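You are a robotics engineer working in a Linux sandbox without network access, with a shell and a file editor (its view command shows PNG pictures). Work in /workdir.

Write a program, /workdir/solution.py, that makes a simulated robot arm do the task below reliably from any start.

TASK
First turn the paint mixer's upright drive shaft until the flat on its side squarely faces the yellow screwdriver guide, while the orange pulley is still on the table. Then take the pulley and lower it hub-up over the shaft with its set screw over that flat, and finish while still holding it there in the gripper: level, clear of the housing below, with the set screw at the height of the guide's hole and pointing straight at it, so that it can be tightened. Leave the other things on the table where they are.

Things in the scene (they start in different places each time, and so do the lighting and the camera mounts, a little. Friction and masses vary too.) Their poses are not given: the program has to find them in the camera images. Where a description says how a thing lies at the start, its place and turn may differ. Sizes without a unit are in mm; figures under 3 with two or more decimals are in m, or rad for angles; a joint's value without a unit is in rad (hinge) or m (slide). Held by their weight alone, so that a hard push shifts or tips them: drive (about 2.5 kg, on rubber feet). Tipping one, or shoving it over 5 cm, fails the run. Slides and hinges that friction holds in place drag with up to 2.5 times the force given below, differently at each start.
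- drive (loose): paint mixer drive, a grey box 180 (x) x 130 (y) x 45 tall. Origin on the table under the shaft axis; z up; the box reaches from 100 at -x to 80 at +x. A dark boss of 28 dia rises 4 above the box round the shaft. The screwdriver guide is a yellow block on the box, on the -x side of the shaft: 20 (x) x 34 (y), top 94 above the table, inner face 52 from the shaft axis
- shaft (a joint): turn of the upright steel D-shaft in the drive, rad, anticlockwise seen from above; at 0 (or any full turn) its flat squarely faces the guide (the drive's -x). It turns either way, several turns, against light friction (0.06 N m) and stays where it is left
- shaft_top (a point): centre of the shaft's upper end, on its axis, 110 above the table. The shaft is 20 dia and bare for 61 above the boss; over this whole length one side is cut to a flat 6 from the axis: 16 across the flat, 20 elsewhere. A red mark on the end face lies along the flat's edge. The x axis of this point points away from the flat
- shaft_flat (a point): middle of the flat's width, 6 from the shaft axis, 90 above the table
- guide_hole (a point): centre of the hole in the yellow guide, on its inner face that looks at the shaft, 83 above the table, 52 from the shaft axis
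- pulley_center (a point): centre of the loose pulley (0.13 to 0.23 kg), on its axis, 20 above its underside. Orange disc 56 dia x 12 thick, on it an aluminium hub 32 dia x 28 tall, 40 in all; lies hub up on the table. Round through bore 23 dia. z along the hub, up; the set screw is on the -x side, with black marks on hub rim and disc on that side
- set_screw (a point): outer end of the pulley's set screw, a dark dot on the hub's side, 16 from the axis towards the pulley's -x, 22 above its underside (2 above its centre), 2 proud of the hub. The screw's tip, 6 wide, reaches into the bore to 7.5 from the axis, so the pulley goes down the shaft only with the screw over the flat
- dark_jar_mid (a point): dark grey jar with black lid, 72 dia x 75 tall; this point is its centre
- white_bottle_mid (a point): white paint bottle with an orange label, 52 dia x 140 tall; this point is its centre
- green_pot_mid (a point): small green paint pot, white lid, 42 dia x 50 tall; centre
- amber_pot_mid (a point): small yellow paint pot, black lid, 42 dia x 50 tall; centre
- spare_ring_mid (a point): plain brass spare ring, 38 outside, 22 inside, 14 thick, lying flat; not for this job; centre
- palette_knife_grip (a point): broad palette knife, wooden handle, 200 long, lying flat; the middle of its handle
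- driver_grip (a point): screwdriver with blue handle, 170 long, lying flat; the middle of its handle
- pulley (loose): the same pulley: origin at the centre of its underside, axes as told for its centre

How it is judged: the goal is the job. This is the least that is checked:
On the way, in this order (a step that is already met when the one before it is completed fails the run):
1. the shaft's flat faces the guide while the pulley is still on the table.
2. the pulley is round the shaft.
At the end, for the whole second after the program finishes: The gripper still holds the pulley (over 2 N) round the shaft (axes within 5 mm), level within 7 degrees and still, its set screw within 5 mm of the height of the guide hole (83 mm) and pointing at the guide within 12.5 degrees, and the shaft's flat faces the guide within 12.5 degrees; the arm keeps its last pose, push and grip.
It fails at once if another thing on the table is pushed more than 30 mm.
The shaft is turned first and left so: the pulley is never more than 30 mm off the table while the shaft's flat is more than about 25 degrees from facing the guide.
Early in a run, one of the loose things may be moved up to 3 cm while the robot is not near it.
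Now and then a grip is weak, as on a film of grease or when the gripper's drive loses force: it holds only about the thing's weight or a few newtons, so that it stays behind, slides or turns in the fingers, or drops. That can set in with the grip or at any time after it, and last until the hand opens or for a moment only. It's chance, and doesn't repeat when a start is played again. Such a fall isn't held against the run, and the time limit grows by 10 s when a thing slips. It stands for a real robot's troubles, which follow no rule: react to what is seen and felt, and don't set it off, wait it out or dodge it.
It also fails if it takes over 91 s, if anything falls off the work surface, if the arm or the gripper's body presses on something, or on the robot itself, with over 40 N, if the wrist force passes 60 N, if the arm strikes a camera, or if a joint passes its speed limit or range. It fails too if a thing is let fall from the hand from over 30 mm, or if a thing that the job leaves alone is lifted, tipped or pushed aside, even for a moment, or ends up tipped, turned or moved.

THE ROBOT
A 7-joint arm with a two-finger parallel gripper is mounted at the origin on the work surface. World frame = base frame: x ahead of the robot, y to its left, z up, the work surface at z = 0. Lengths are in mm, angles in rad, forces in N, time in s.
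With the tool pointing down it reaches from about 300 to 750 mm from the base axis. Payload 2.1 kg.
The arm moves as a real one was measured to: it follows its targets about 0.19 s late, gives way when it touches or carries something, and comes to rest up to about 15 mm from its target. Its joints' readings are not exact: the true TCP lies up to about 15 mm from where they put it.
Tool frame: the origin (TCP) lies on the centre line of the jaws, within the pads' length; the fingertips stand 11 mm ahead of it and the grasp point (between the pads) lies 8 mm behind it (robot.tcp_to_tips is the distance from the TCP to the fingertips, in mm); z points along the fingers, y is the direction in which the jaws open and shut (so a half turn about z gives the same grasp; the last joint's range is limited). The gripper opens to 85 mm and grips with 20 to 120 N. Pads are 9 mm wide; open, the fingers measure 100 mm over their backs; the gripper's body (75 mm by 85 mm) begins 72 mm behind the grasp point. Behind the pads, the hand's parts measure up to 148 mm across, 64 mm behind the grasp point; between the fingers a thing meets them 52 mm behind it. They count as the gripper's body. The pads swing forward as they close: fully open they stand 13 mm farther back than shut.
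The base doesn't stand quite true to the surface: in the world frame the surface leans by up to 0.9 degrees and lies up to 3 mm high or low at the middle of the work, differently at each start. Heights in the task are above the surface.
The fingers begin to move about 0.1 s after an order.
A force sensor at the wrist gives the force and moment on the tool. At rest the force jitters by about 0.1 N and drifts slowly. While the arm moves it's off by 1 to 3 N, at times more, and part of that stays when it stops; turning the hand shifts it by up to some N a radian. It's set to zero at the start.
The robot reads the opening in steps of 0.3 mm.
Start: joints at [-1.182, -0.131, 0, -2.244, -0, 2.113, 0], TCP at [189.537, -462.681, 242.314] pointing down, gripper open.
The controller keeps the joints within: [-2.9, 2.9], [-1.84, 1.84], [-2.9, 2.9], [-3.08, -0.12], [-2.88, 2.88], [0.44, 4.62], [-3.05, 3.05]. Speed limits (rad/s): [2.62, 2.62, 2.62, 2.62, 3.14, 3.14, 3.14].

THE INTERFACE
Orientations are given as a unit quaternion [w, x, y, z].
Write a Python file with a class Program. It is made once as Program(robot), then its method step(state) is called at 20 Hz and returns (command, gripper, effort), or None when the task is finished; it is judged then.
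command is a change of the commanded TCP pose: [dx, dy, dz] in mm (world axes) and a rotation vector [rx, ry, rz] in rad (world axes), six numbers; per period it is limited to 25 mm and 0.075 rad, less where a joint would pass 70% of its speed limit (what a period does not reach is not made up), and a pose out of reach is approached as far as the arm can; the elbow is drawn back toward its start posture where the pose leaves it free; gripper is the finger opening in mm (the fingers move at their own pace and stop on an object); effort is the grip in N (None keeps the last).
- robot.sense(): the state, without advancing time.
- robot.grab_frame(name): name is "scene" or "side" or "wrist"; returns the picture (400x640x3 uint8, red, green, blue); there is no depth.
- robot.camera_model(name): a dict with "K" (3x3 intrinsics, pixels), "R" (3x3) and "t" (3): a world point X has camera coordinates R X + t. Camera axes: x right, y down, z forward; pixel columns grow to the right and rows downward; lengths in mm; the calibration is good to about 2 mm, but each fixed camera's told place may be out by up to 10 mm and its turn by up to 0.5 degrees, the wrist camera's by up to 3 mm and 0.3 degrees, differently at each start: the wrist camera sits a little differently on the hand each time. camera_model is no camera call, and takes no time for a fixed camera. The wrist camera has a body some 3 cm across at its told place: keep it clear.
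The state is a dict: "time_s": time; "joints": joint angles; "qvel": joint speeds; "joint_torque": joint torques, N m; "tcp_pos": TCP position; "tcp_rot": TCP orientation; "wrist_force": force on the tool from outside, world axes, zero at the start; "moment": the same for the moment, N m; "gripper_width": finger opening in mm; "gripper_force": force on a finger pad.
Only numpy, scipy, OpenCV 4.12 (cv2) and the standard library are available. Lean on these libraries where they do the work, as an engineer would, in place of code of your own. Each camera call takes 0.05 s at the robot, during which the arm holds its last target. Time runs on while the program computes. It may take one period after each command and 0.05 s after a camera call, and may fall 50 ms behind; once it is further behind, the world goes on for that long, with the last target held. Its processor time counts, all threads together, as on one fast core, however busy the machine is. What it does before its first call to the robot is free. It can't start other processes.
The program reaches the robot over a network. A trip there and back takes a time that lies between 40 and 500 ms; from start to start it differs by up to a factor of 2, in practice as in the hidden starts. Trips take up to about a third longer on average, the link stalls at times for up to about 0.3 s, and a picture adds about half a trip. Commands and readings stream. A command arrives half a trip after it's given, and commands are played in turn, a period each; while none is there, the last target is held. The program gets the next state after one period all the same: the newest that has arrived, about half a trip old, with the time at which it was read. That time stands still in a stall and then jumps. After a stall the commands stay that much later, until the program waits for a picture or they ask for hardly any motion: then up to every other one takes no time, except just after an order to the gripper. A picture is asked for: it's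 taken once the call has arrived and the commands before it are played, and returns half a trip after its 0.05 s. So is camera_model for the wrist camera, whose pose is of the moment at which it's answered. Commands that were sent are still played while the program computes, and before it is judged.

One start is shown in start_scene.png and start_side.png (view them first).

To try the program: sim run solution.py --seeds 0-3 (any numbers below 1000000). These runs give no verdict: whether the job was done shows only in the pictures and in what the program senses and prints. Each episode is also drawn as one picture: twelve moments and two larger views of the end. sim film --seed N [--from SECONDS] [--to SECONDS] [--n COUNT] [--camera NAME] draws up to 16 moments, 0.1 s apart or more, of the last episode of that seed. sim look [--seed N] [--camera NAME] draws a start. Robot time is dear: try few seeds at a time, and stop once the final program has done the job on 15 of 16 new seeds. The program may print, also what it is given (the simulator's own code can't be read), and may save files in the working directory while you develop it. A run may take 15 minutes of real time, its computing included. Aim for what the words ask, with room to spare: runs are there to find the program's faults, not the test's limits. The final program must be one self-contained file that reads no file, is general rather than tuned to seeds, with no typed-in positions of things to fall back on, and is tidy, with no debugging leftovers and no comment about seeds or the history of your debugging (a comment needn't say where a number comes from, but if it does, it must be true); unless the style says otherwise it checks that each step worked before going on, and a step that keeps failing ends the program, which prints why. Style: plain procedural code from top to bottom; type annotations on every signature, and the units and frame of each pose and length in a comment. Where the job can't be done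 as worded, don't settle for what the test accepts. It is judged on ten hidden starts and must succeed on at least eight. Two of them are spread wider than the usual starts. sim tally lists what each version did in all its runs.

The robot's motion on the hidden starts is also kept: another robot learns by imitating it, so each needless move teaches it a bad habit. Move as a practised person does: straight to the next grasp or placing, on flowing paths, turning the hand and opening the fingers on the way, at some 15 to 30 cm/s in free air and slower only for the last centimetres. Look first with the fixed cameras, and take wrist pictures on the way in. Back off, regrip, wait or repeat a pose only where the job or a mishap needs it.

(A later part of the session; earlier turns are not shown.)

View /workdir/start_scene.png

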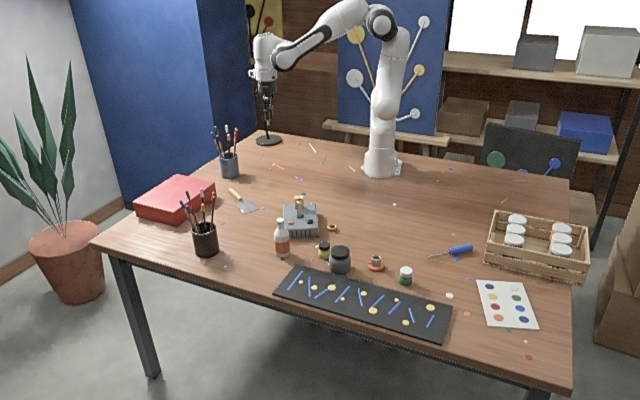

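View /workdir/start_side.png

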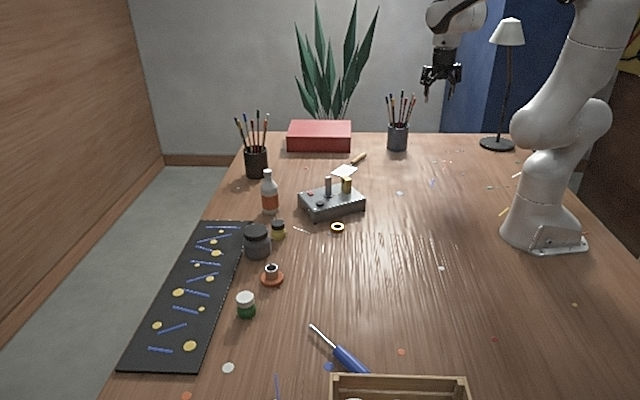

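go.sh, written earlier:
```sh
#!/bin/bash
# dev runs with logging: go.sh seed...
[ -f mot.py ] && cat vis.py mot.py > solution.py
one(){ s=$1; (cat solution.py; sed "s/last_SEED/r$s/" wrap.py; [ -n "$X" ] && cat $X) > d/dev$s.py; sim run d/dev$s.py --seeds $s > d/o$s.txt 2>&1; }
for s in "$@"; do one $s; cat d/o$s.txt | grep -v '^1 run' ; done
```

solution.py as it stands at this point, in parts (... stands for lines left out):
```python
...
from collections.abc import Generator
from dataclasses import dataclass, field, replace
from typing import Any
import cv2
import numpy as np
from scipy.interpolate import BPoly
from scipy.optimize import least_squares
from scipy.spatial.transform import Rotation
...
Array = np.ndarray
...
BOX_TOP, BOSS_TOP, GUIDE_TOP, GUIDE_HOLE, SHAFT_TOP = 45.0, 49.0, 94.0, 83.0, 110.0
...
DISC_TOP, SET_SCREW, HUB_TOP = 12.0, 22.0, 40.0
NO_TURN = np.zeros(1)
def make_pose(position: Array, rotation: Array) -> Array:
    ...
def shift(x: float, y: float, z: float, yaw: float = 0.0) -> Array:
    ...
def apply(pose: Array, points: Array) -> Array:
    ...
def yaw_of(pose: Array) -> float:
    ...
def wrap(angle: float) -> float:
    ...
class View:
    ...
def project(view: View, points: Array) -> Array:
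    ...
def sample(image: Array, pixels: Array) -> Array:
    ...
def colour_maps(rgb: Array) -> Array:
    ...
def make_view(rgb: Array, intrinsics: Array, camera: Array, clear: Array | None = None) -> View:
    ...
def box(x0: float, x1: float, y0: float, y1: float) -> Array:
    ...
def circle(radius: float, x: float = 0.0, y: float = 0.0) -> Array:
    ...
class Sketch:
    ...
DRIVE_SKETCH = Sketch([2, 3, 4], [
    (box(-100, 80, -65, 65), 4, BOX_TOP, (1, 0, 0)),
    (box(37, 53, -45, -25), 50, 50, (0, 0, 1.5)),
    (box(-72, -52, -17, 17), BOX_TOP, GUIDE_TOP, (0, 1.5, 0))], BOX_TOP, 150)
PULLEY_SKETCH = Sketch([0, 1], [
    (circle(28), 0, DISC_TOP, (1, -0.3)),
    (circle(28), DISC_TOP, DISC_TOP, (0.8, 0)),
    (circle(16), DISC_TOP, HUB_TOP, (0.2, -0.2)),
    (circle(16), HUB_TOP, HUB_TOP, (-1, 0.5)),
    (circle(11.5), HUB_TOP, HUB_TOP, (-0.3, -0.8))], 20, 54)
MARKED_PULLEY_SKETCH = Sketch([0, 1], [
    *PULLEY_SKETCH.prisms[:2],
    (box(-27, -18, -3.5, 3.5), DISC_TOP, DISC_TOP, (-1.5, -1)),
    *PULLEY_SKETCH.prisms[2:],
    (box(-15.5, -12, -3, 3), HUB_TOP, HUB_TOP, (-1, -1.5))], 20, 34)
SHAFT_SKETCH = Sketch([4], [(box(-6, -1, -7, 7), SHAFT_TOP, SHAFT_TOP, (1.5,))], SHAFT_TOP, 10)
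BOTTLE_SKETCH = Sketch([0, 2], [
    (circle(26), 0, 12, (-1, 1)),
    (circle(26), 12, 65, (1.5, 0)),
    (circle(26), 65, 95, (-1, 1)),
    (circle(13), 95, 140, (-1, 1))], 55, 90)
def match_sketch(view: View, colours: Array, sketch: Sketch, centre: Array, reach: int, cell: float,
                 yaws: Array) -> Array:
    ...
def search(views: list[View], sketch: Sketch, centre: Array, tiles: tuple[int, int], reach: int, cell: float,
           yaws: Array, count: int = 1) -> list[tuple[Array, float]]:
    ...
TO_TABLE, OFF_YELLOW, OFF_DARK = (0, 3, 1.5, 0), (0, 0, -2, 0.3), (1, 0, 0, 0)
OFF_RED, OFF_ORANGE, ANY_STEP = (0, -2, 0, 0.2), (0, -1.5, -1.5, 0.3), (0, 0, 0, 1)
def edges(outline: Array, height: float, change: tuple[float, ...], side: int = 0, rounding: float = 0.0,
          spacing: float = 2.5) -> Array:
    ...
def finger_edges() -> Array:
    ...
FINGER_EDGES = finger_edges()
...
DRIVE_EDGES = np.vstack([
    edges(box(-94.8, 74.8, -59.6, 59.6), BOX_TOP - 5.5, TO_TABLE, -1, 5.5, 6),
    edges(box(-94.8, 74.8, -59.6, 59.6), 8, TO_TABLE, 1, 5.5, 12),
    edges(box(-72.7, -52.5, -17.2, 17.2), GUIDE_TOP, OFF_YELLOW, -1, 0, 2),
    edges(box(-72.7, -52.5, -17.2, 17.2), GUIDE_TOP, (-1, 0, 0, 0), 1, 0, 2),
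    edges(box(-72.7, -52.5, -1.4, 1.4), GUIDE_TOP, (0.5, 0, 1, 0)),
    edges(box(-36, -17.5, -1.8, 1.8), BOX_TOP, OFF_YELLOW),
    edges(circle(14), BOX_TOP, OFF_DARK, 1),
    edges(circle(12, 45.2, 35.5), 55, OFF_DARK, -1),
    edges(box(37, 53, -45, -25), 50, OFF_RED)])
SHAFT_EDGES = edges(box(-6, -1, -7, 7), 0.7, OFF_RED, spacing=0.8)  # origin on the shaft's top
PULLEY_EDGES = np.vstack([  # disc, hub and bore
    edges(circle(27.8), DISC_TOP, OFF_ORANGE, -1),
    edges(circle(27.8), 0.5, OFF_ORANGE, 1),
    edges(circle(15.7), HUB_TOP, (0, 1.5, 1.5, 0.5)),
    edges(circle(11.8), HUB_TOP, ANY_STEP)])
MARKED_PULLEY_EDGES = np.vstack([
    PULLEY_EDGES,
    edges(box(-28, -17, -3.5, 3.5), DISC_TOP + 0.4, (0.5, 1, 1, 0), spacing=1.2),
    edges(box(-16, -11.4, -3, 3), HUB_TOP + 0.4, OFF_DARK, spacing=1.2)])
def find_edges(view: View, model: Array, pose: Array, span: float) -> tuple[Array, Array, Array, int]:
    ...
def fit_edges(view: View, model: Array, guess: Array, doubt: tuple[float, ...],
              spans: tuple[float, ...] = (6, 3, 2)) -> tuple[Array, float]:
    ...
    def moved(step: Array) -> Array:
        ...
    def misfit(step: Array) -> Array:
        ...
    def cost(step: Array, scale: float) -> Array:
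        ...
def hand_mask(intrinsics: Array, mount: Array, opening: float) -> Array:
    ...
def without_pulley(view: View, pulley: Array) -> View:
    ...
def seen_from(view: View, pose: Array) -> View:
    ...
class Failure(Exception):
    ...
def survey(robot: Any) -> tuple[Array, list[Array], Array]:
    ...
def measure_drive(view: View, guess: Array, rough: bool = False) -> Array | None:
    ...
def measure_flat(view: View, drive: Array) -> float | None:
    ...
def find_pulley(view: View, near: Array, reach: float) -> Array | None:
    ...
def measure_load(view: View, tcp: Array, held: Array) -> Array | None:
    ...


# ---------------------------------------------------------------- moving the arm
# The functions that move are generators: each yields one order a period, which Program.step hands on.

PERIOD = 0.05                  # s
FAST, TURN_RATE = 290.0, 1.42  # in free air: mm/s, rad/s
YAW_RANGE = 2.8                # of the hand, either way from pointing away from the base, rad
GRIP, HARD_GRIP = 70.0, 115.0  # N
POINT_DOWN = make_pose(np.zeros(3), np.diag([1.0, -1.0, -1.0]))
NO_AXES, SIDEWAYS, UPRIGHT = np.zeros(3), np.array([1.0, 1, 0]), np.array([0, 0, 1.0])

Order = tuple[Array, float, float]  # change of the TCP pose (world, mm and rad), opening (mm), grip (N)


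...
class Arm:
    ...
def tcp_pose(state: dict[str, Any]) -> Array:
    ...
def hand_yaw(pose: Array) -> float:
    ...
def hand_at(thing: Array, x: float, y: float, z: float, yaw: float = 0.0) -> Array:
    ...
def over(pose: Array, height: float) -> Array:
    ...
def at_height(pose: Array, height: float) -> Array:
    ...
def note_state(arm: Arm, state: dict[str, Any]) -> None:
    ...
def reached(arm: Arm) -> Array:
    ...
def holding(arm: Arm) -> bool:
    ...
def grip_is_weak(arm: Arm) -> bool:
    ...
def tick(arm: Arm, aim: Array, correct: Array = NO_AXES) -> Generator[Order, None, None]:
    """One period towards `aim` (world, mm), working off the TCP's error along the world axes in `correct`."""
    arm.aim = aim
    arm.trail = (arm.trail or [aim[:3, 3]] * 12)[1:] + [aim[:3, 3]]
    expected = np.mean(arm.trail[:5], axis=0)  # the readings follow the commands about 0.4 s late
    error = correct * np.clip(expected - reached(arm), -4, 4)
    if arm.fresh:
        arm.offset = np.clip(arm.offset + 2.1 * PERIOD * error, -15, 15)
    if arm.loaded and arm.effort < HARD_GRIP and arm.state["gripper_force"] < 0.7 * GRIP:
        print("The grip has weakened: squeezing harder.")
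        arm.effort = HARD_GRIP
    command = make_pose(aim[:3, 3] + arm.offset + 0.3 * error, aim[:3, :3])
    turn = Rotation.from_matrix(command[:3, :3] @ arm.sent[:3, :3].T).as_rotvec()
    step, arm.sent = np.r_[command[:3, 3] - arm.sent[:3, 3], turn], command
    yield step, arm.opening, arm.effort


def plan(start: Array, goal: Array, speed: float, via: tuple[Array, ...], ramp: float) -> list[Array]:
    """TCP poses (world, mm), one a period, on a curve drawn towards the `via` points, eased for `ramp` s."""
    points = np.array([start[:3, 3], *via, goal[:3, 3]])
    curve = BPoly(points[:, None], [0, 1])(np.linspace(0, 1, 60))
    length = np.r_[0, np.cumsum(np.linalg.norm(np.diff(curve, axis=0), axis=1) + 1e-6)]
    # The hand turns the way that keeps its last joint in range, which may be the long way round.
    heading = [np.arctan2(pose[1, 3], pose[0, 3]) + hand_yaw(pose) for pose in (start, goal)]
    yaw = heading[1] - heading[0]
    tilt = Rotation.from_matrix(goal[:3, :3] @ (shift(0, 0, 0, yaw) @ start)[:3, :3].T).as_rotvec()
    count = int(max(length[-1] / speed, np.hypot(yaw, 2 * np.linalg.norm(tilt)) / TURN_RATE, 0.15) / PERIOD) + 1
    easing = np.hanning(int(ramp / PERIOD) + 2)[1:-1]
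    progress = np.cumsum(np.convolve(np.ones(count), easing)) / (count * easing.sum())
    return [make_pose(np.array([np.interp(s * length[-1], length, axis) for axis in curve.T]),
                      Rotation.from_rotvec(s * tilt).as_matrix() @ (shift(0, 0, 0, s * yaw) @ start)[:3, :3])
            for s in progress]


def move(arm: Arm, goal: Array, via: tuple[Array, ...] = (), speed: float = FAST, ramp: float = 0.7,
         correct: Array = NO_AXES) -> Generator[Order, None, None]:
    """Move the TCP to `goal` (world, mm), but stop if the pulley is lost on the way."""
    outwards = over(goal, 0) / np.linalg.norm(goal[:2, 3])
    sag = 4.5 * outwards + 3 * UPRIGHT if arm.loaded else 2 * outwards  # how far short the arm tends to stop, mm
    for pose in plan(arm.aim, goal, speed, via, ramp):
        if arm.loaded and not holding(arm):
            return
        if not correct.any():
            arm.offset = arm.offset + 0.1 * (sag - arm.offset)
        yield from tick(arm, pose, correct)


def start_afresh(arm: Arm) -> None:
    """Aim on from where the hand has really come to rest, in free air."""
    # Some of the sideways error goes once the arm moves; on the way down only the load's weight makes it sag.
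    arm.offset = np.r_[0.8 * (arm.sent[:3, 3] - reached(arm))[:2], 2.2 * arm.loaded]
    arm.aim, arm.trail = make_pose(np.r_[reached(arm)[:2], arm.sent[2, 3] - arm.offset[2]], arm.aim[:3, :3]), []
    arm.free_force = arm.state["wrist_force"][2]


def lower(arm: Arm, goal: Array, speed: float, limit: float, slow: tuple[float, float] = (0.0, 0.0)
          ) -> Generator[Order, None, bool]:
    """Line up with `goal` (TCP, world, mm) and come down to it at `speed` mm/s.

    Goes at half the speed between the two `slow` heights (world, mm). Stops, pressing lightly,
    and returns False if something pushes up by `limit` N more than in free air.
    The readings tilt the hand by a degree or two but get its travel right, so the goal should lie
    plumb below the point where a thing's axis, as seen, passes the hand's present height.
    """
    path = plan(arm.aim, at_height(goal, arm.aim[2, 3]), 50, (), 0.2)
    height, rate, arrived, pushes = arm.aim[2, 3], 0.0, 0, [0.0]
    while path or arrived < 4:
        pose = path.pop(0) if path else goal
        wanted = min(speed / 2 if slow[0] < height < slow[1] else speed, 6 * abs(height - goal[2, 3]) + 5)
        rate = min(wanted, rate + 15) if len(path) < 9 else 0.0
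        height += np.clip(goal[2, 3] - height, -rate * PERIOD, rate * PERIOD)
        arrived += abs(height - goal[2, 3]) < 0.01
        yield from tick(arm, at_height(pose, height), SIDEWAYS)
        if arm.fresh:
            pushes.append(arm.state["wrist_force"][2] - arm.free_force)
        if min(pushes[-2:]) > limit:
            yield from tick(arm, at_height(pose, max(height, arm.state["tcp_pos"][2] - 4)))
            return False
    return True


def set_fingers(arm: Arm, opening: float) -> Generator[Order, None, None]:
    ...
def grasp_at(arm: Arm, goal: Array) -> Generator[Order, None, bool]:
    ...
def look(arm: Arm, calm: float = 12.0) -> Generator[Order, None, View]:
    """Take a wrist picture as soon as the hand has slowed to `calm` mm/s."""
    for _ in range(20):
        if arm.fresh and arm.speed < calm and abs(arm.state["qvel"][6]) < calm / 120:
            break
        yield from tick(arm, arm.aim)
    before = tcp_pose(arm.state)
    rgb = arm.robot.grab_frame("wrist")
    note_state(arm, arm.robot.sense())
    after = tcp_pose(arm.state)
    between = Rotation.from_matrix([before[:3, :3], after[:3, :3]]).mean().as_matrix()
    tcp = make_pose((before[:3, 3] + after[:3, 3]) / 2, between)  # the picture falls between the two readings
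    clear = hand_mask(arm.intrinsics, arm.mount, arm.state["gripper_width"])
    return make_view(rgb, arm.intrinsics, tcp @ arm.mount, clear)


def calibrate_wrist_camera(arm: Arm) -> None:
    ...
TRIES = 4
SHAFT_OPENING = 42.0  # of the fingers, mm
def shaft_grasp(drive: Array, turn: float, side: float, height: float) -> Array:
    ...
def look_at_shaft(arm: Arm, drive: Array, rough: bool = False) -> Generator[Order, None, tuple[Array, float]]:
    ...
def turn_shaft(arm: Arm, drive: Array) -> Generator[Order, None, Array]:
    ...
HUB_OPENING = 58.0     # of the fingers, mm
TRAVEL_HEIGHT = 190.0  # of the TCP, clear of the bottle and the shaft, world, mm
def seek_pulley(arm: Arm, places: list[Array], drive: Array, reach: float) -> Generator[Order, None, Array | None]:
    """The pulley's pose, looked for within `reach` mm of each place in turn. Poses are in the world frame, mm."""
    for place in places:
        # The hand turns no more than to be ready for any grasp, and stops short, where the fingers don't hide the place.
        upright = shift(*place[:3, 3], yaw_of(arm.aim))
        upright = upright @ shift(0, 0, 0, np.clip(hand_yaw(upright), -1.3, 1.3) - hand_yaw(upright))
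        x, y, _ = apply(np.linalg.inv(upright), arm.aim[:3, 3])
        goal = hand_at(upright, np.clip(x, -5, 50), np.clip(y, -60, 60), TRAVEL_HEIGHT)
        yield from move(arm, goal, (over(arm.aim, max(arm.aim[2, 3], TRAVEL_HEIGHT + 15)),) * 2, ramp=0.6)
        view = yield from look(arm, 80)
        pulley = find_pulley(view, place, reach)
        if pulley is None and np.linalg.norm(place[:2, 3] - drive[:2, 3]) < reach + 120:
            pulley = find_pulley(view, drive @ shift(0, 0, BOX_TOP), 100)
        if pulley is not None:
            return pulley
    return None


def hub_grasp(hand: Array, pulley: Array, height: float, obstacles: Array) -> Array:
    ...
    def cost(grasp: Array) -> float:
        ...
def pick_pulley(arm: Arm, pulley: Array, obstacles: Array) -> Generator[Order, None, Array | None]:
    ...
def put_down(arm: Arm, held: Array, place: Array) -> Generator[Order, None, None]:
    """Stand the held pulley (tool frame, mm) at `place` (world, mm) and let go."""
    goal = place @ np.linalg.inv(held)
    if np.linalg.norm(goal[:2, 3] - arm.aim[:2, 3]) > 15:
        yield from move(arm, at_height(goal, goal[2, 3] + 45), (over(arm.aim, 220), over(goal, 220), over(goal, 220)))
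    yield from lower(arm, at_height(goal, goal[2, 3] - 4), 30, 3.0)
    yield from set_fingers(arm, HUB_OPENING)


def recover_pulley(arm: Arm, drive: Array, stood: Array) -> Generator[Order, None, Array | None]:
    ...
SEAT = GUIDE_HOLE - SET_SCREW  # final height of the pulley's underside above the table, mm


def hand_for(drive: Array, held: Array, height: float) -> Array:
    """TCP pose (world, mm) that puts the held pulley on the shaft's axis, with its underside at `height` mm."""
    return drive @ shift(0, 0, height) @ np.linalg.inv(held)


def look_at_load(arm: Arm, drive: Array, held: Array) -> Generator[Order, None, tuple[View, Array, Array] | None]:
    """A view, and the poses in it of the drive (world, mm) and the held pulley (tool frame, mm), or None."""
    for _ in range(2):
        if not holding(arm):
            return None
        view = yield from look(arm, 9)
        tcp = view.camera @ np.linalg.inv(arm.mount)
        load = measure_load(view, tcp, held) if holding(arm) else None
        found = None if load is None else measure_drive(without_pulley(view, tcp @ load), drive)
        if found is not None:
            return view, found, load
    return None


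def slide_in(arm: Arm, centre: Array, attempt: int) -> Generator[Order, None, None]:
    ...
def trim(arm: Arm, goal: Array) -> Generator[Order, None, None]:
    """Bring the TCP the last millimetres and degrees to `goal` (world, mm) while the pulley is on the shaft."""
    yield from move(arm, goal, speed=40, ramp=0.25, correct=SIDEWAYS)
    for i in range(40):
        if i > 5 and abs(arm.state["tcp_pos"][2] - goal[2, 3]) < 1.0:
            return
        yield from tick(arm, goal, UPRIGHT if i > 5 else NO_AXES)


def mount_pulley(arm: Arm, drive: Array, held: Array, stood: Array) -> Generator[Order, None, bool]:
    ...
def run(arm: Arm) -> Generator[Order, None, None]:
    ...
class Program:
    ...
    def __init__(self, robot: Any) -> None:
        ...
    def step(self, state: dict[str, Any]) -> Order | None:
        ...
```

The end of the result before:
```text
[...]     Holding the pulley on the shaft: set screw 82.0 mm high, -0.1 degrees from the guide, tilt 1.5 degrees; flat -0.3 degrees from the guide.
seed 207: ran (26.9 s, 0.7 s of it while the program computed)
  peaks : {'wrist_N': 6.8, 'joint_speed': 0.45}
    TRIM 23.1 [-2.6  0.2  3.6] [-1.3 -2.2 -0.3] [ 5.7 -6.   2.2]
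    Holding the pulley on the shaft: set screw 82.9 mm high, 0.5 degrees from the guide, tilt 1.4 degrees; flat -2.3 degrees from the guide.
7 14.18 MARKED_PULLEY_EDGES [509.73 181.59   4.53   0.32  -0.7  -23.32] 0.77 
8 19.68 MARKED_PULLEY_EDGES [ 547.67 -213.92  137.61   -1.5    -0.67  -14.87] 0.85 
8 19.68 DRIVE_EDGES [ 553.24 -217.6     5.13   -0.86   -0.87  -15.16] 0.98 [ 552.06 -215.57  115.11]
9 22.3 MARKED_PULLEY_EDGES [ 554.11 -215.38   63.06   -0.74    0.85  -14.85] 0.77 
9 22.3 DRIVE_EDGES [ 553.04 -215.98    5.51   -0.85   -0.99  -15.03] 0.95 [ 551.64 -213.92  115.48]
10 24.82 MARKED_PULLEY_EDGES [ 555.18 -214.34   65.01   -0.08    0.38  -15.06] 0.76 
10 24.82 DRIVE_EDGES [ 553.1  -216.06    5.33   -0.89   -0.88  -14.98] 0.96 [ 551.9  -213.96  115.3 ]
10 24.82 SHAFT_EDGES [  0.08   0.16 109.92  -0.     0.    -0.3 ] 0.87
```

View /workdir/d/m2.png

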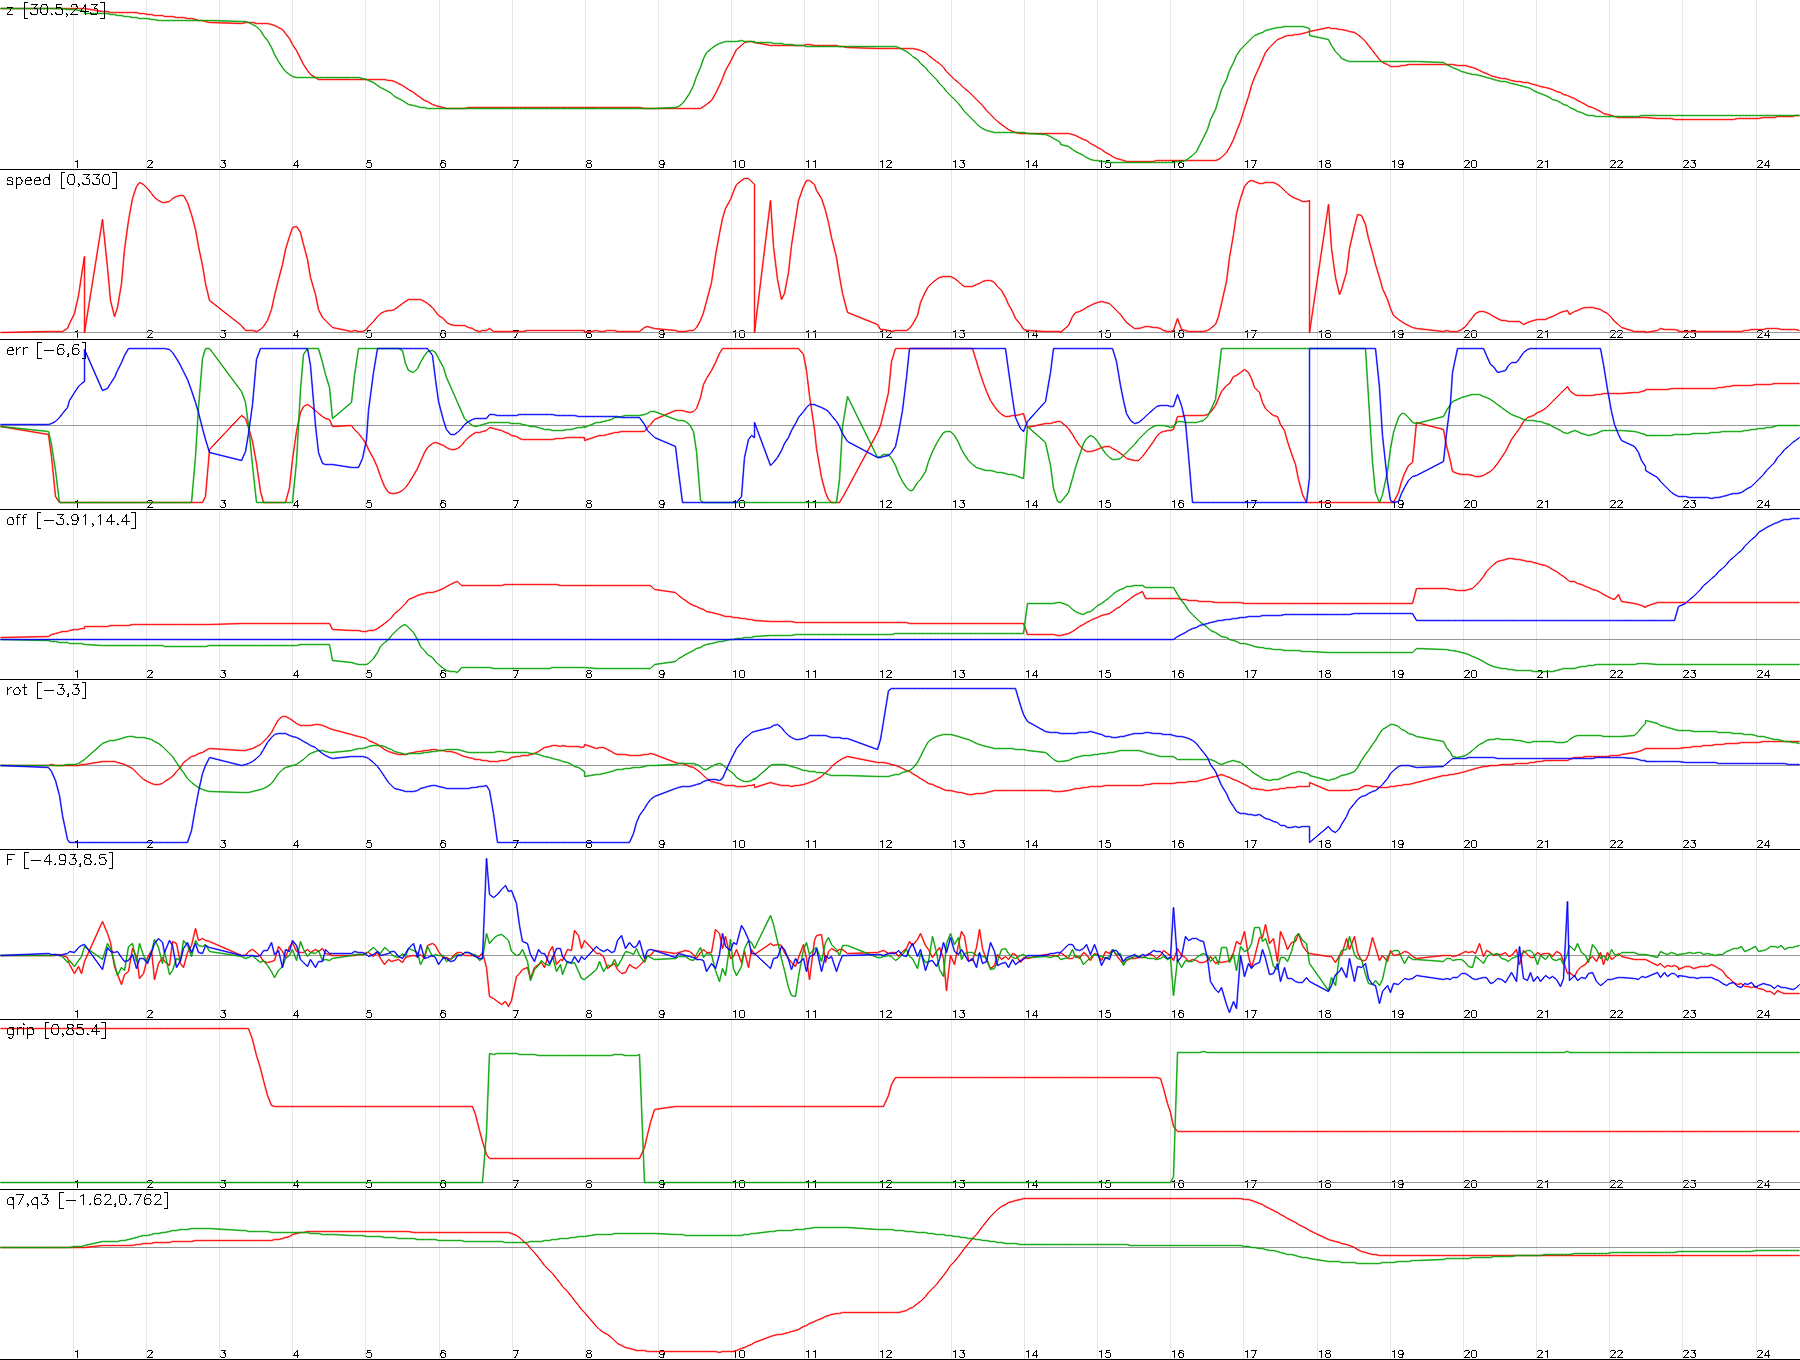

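```bash
cd /workdir; python3 - <<'E'
s=open('solution.py').read()
def rep(a,b):
    global s
    assert a in s,a
    s=s.replace(a,b)
rep("        # The hand turns no more than to be ready for any grasp, and stops short, where the fingers don't hide the place.","        # The hand turns just enough to be ready for any grasp, and stops where the fingers don't hide the place.")
rep("2.2 * arm.loaded","3.3 * arm.loaded")
rep("sag = 4.5 * outwards","sag = 6 * outwards")
rep("6 * abs(height - goal[2, 3]) + 5","(4.5 if arm.loaded else 6) * abs(height - goal[2, 3]) + 5")
rep("np.clip(expected - reached(arm), -4, 4)","np.clip(expected - reached(arm), -3, 3)")
rep("* error, -15, 15)","* error, -18, 18)")
rep('''    count = int(max(length[-1] / speed, np.hypot(yaw, 2 * np.linalg.norm(tilt)) / TURN_RATE, 0.15) / PERIOD) + 1
''','''    duration = max(length[-1] / speed, np.hypot(yaw, 2 * np.linalg.norm(tilt)) / TURN_RATE,
                   abs(hand_yaw(goal) - hand_yaw(start)) / WRIST_RATE, 0.15)
    count = int(duration / PERIOD) + 1
''')
rep("YAW_RANGE = 2.8 ","WRIST_RATE = 1.8               # of the last joint, rad/s\nYAW_RANGE = 2.8 ")
rep('''def look_at_load(arm: Arm, drive: Array, held: Array) -> Generator[Order, None, tuple[View, Array, Array] | None]:
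''','''def look_at_load(arm: Arm, drive: Array, held: Array) -> Generator[Order, None, tuple[View, Array, Array] | None]:
''')
rep('''held pulley (tool frame, mm), or None."""
''','''held pulley (tool frame, mm), or None."""
    seated = (np.linalg.inv(drive) @ arm.aim @ held)[2, 3] < SEAT + 5
''')
rep("view = yield from look(arm, 9)","view = yield from look(arm, 3 if seated else 9)")
rep("abs(arm.state[\"qvel\"][6]) < calm / 120","abs(arm.state[\"qvel\"][6]) < 0.03 + calm / 120")
rep('''    yield from move(arm, goal, speed=40, ramp=0.25, correct=SIDEWAYS)
''','''    rise = goal[2, 3] - arm.state["tcp_pos"][2]
    if abs(rise) > 1.5:  # the joints' friction takes up several mm of a command that turns them back
        arm.offset[2] = max(arm.offset[2], 8.0) if rise > 0 else min(arm.offset[2], 5.0)
    yield from move(arm, goal, speed=40, ramp=0.25, correct=SIDEWAYS)
''')
open('solution.py','w').write(s)
E
awk 'length>120{print FILENAME":"FNR}' solution.py; X=d/x.py ./go.sh 204 207; (echo "COND='a.ahead>0 and st[\"tcp_pos\"][2]<112'"; cat inj.py d/x.py) > d/y.py; X=d/y.py ./go.sh 203
```

```text
solution.py:565
seed 204: ran (24.04 s, 0.74 s of it while the program computed)
  peaks : {'wrist_N': 7.59, 'joint_speed': 0.45}
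    Holding the pulley on the shaft: set screw 83.1 mm high, 0.1 degrees from the guide, tilt 1.2 degrees; flat -0.9 degrees from the guide.
seed 207: ran (28.82 s, 0.76 s of it while the program computed)
  peaks : {'wrist_N': 6.41, 'joint_speed': 0.46}
    The grip has weakened: squeezing harder.
    The pulley isn't held properly: fetching it again.
    TRIM 25.4 [-1.6 -1.5 11.9] [-0.   0.4 -0. ] [-1.2 -2.2  0. ]
    Holding the pulley on the shaft: set screw 82.0 mm high, 0.2 degrees from the guide, tilt 1.0 degrees; flat -2.7 degrees from the guide.
seed 203: ran (31.81 s, 0.72 s of it while the program computed)
  peaks : {'wrist_N': 9.04, 'joint_speed': 0.46}
    INJECT 21.05 [ 484. -294.  110.]
    The grip has weakened: squeezing harder.
    The pulley isn't held properly: fetching it again.
    TRIM 23.4 [-0.5 -1.4 13. ] [-0.3 -0.4  0. ] [-0.2 -1.7  0. ]
    The pulley isn't held properly: fetching it again.
    TRIM 28.6 [-0.1 -0.4 13. ] [-0.2 -0.4  0.5] [-0.7 -3.9  0. ]
    Holding the pulley on the shaft: set screw 83.7 mm high, -0.5 degrees from the guide, tilt 0.6 degrees; flat -1.0 degrees from the guide.
```

```bash
cd /workdir; sed -n 565p solution.py; python3 an.py 203 8 24| awk '$1>=8' | cut -c1-100 | head -50
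```

View /workdir/d/m2.png

```text
        wanted = min(speed / 2 if slow[0] < height < slow[1] else speed, (4.5 if arm.loaded else 6) * abs(height - goal[2, 3]) + 5)
8 19.0 MARKED_PULLEY_EDGES [ 483.81 -294.72  142.47   -2.14   -0.73  -15.78] 0.88 
8 19.0 DRIVE_EDGES [ 485.61 -299.73    6.78   -1.85   -1.23  -14.83] 0.95 [ 484.23 -295.7   116.7 ]
9 22.1 PULLEY_EDGES [ 486.25 -295.41   55.72   -1.61   -0.9   -15.18] 0.64 
9 22.1 MARKED_PULLEY_EDGES [ 486.1  -295.35   55.93   -1.5    -0.83  -15.19] 0.72 
10 25.82 MARKED_PULLEY_EDGES [ 487.26 -295.5    71.21   -1.26   -1.66  -15.61] 0.8 
10 25.82 DRIVE_EDGES [ 485.94 -297.89    7.69   -1.83   -1.1   -14.7 ] 0.94 [ 484.79 -293.96  117.61
11 27.47 PULLEY_EDGES [ 485.05 -295.42   56.25   -1.52   -0.99  -15.18] 0.62 
11 27.47 MARKED_PULLEY_EDGES [ 485.06 -295.46   55.85   -1.55   -0.85  -15.7 ] 0.71 
12 30.42 MARKED_PULLEY_EDGES [ 487.05 -296.56   69.21   -1.35   -1.4   -15.29] 0.79 
12 30.42 DRIVE_EDGES [ 485.8  -297.95    7.57   -1.83   -1.1   -14.79] 0.87 [ 484.66 -294.01  117.49
12 30.42 SHAFT_EDGES [  0.56   0.03 109.59  -0.     0.    -0.98] 1.0
```

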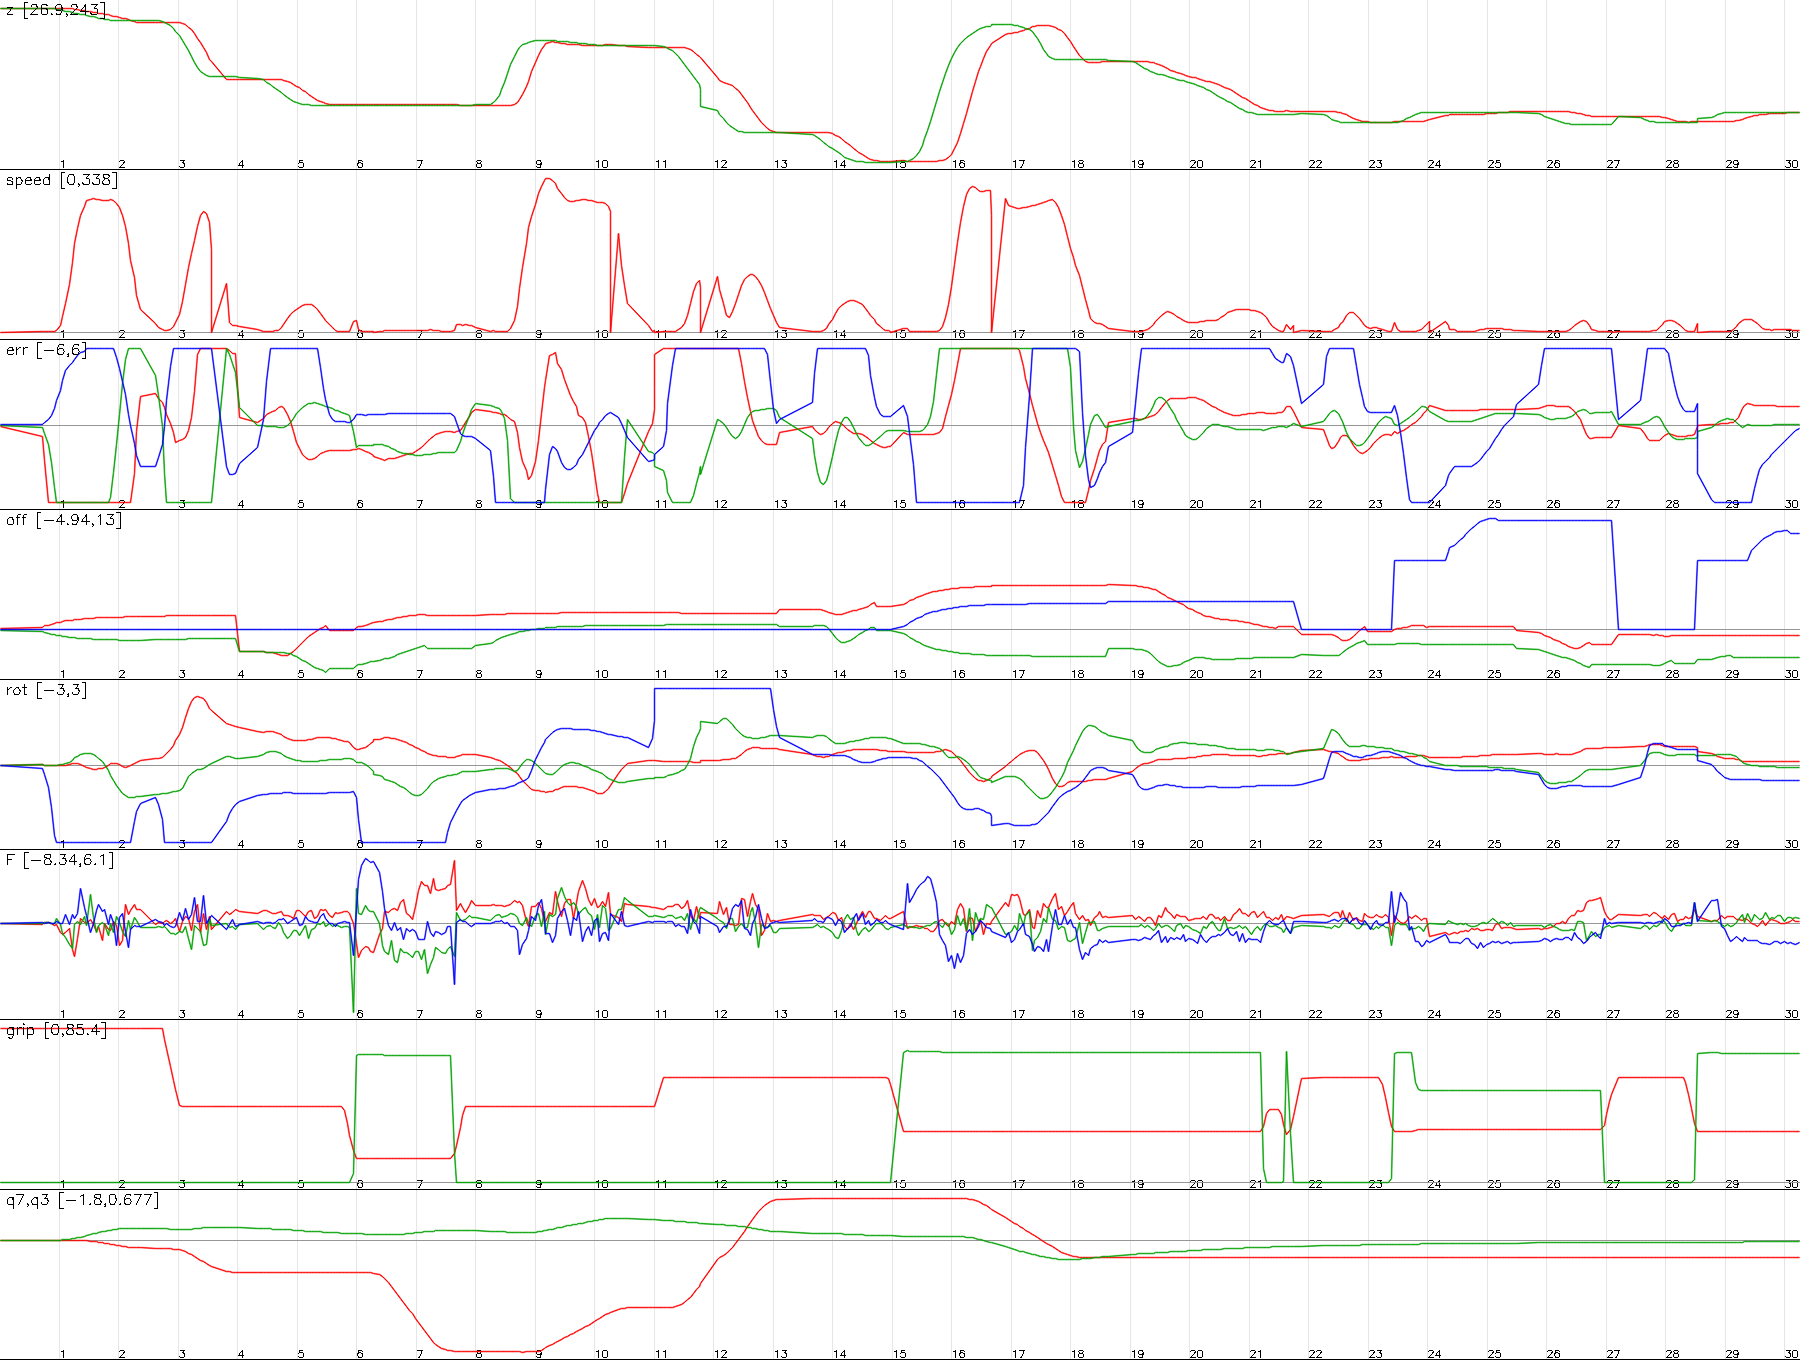

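```bash
cd /workdir; python3 - <<'E'
s=open('solution.py').read()
def rep(a,b):
    global s
    assert a in s,a
    s=s.replace(a,b)
rep('''        wanted = min(speed / 2 if slow[0] < height < slow[1] else speed, (4.5 if arm.loaded else 6) * abs(height - goal[2, 3]) + 5)
''','''        braking = (4.5 if arm.loaded else 6) * abs(height - goal[2, 3]) + 5  # mm/s
        wanted = min(speed / 2 if slow[0] < height < slow[1] else speed, braking)
''')
rep('''    yield from lower(arm, at_height(goal, goal[2, 3] - 4)''','''    arm.offset[2] = min(arm.offset[2], LOAD_SAG)
    yield from lower(arm, at_height(goal, goal[2, 3] - 4)''')
rep("3.3 * arm.loaded","LOAD_SAG * arm.loaded")
rep("GRIP, HARD_GRIP =","LOAD_SAG = 3.3                 # of the TCP under the pulley's weight while it goes down, mm\nGRIP, HARD_GRIP =")
rep("max(arm.offset[2], 8.0)","max(arm.offset[2], 9.0)")
rep("UPRIGHT if i > 5 else NO_AXES","0.7 * UPRIGHT if i > 5 else NO_AXES")
rep("TRIES = 4","TRIES = 5")
open('solution.py','w').write(s)
E
awk 'length>120{print FILENAME":"FNR}' solution.py; sim run solution.py --seeds 300-307 | sed 's/(forces.*limit)//' | grep -v 'printed:\|drawn'
```

```text
seed 300: ran (25.87 s, 0.53 s of it while the program computed)
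  peaks : {'wrist_N': 7.86, 'joint_speed': 0.46}
    Holding the pulley on the shaft: set screw 83.0 mm high, -0.1 degrees from the guide, tilt 1.4 degrees; flat -1.3 degrees from the guide.
seed 301: ran (27.07 s, 0.6 s of it while the program computed)
  peaks : {'wrist_N': 7.93, 'joint_speed': 0.48}
    Holding the pulley on the shaft: set screw 82.7 mm high, -0.7 degrees from the guide, tilt 1.3 degrees; flat -1.3 degrees from the guide.
seed 302: ran (22.37 s, 0.5 s of it while the program computed)
  peaks : {'wrist_N': 8.87, 'joint_speed': 0.43}
    Holding the pulley on the shaft: set screw 83.6 mm high, -1.0 degrees from the guide, tilt 0.9 degrees; flat -1.4 degrees from the guide.
seed 303: ran (22.85 s, 0.55 s of it while the program computed)
  peaks : {'wrist_N': 8.48, 'joint_speed': 0.45}
    The grip has weakened: squeezing harder.
    Holding the pulley on the shaft: set screw 83.6 mm high, -0.0 degrees from the guide, tilt 0.8 degrees; flat -0.7 degrees from the guide.
seed 304: ran (22.97 s, 0.57 s of it while the program computed)
  peaks : {'wrist_N': 6.13, 'joint_speed': 0.55}
    Holding the pulley on the shaft: set screw 83.8 mm high, -0.5 degrees from the guide, tilt 1.5 degrees; flat 2.1 degrees from the guide.
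seed 305: ran (24.78 s, 0.68 s of it while the program computed)
  peaks : {'wrist_N': 5.74, 'joint_speed': 0.57}
    Holding the pulley on the shaft: set screw 82.7 mm high, -0.5 degrees from the guide, tilt 1.9 degrees; flat -0.6 degrees from the guide.
seed 306: ran (24.82 s, 0.78 s of it while the program computed)
  peaks : {'wrist_N': 8.39, 'joint_speed': 0.51}
    Holding the pulley on the shaft: set screw 83.9 mm high, -1.0 degrees from the guide, tilt 1.2 degrees; flat -2.8 degrees from the guide.
seed 307: ran (28.01 s, 0.74 s of it while the program computed)
  peaks : {'wrist_N': 6.86, 'joint_speed': 0.45}
    The grip has weakened: squeezing harder.
    The pulley isn't held properly: fetching it again.
    Holding the pulley on the shaft: set screw 83.2 mm high, -0.9 degrees from the guide, tilt 0.9 degrees; flat -2.0 degrees from the guide.
8 run
```

```bash
cd /workdir; sim run solution.py --seeds 308-315 | sed 's/(forces.*limit)//' | grep -v 'printed:\|drawn'; python3 - <<'E'
import cv2,glob,numpy as np
I=[cv2.resize(cv2.imread(sorted(glob.glob(f'pics/film_*_{s}.png'))[-1])[675:],None,fx=.5,fy=.5,interpolation=cv2.INTER_AREA) for s in range(300,316)]
I+= [I[0]*0]*2
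cv2.imwrite('d/m.png',np.vstack([np.hstack(I[i:i+3]) for i in range(0,18,3)]))
E
```

View /workdir/d/m.png

```text
seed 308: ran (26.17 s, 0.57 s of it while the program computed)
  peaks : {'wrist_N': 7.76, 'joint_speed': 0.49}
    Holding the pulley on the shaft: set screw 84.2 mm high, 0.2 degrees from the guide, tilt 0.6 degrees; flat -1.6 degrees from the guide.
seed 309: ran (22.62 s, 0.5 s of it while the program computed)
  peaks : {'wrist_N': 6.97, 'joint_speed': 0.43}
    Holding the pulley on the shaft: set screw 84.4 mm high, -0.1 degrees from the guide, tilt 1.6 degrees; flat 1.3 degrees from the guide.
seed 310: ran (23.99 s, 0.56 s of it while the program computed)
  peaks : {'wrist_N': 6.5, 'joint_speed': 0.52}
    Holding the pulley on the shaft: set screw 83.5 mm high, 0.5 degrees from the guide, tilt 1.4 degrees; flat -0.2 degrees from the guide.
seed 311: ran (23.91 s, 0.54 s of it while the program computed)
  peaks : {'wrist_N': 8.06, 'joint_speed': 0.42}
    Holding the pulley on the shaft: set screw 81.8 mm high, 0.3 degrees from the guide, tilt 1.1 degrees; flat -0.7 degrees from the guide.
seed 312: ran (22.17 s, 0.5 s of it while the program computed)
  peaks : {'wrist_N': 7.57, 'joint_speed': 0.41}
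    Holding the pulley on the shaft: set screw 82.3 mm high, 0.7 degrees from the guide, tilt 1.7 degrees; flat -0.1 degrees from the guide.
seed 313: ran (24.22 s, 0.49 s of it while the program computed)
  peaks : {'wrist_N': 6.18, 'joint_speed': 0.42}
    Holding the pulley on the shaft: set screw 82.6 mm high, -0.6 degrees from the guide, tilt 1.4 degrees; flat 0.9 degrees from the guide.
seed 314: ran (24.87 s, 0.51 s of it while the program computed)
  peaks : {'wrist_N': 6.32, 'joint_speed': 0.57}
    Holding the pulley on the shaft: set screw 84.5 mm high, -0.2 degrees from the guide, tilt 1.1 degrees; flat -1.2 degrees from the guide.
seed 315: ran (21.18 s, 0.53 s of it while the program computed)
  peaks : {'wrist_N': 7.83, 'joint_speed': 0.44}
    Holding the pulley on the shaft: set screw 83.7 mm high, 1.3 degrees from the guide, tilt 1.3 degrees; flat 1.0 degrees from the guide.
8 run
```

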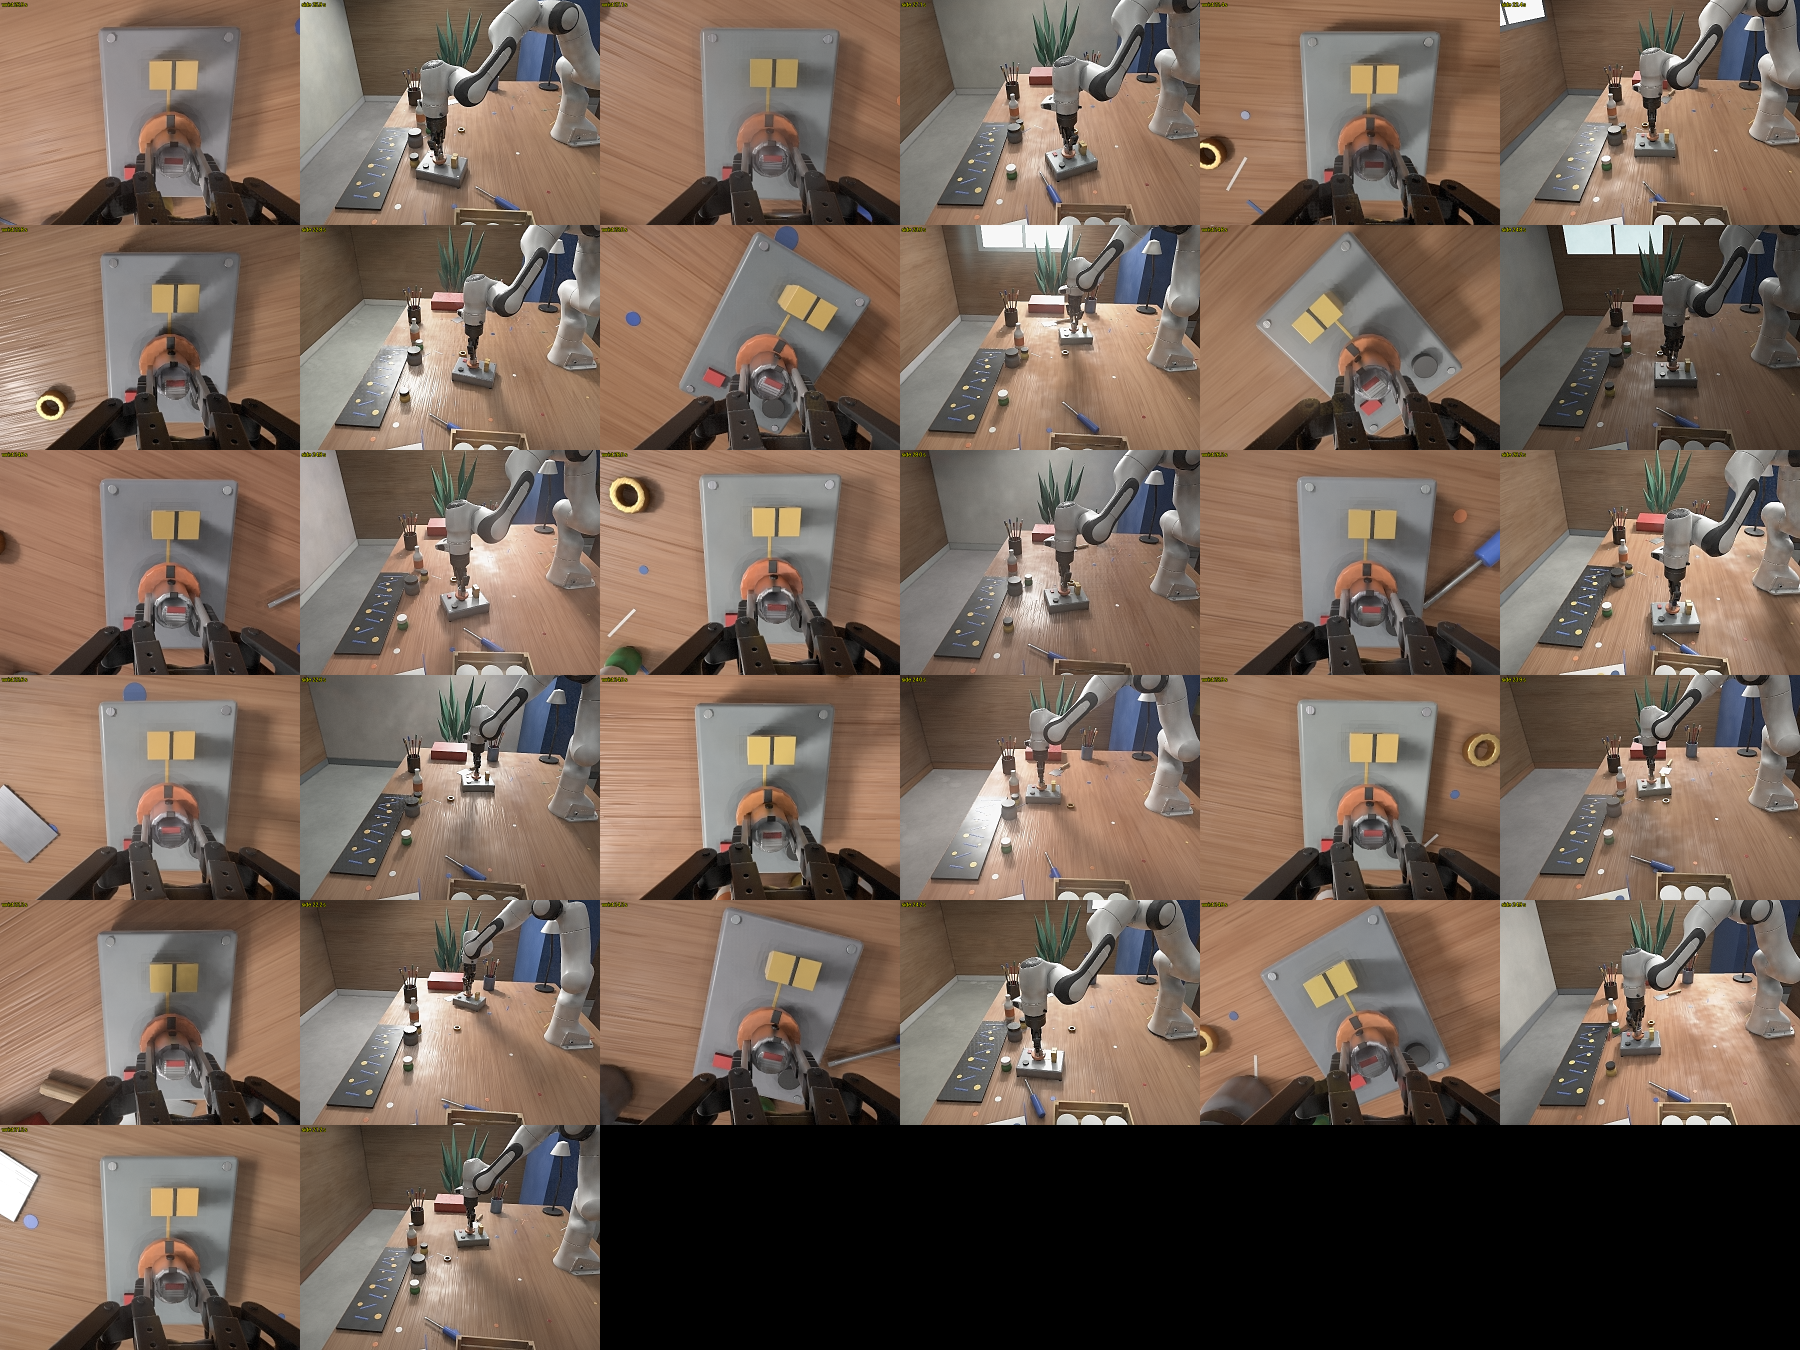

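```bash
cd /workdir && sim tally | tail -40; python3 -m py_compile solution.py && wc -l solution.py
```

```text
versions 1-16: 57 runs
version 17, d/dev9.py: 1 runs, on seeds 9; peak wrist force 8 N, highest fall 120 mm, largest shift of a thing to be left alone 0 mm
version 18, d/dev10.py: 1 runs, on seeds 10; peak wrist force 9 N, highest fall 7 mm, largest shift of a thing to be left alone 0 mm
version 19, d/dev0.py: 1 runs, on seeds 0; peak wrist force 11 N, highest fall 13 mm, largest shift of a thing to be left alone 0 mm
version 20, d/dev2.py: 1 runs, on seeds 2; peak wrist force 8 N, highest fall 138 mm, largest shift of a thing to be left alone 0 mm
version 21, d/dev4.py: 1 runs, on seeds 4; peak wrist force 8 N, highest fall 31 mm, largest shift of a thing to be left alone 0 mm
version 22, solution.py: 8 runs, on seeds 200-207; peak wrist force 10 N, highest fall 6 mm, largest shift of a thing to be left alone 0 mm
version 23, d/dev204.py: 1 runs, on seeds 204; peak wrist force 8 N, highest fall 0 mm, largest shift of a thing to be left alone 0 mm
version 24, d/dev207.py: 1 runs, on seeds 207; peak wrist force 7 N, highest fall 0 mm, largest shift of a thing to be left alone 0 mm
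version 25, d/dev204.py: 1 runs, on seeds 204; peak wrist force 8 N, highest fall 0 mm, largest shift of a thing to be left alone 0 mm
version 26, d/dev207.py: 1 runs, on seeds 207; peak wrist force 6 N, highest fall 0 mm, largest shift of a thing to be left alone 0 mm
version 27, d/dev203.py: 1 runs, on seeds 203; peak wrist force 9 N, highest fall 7 mm, largest shift of a thing to be left alone 0 mm
version 28, solution.py as it stands: 16 runs, on seeds 300-315; peak wrist force 9 N, highest fall 0 mm, largest shift of a thing to be left alone 0 mm
919 solution.py
```

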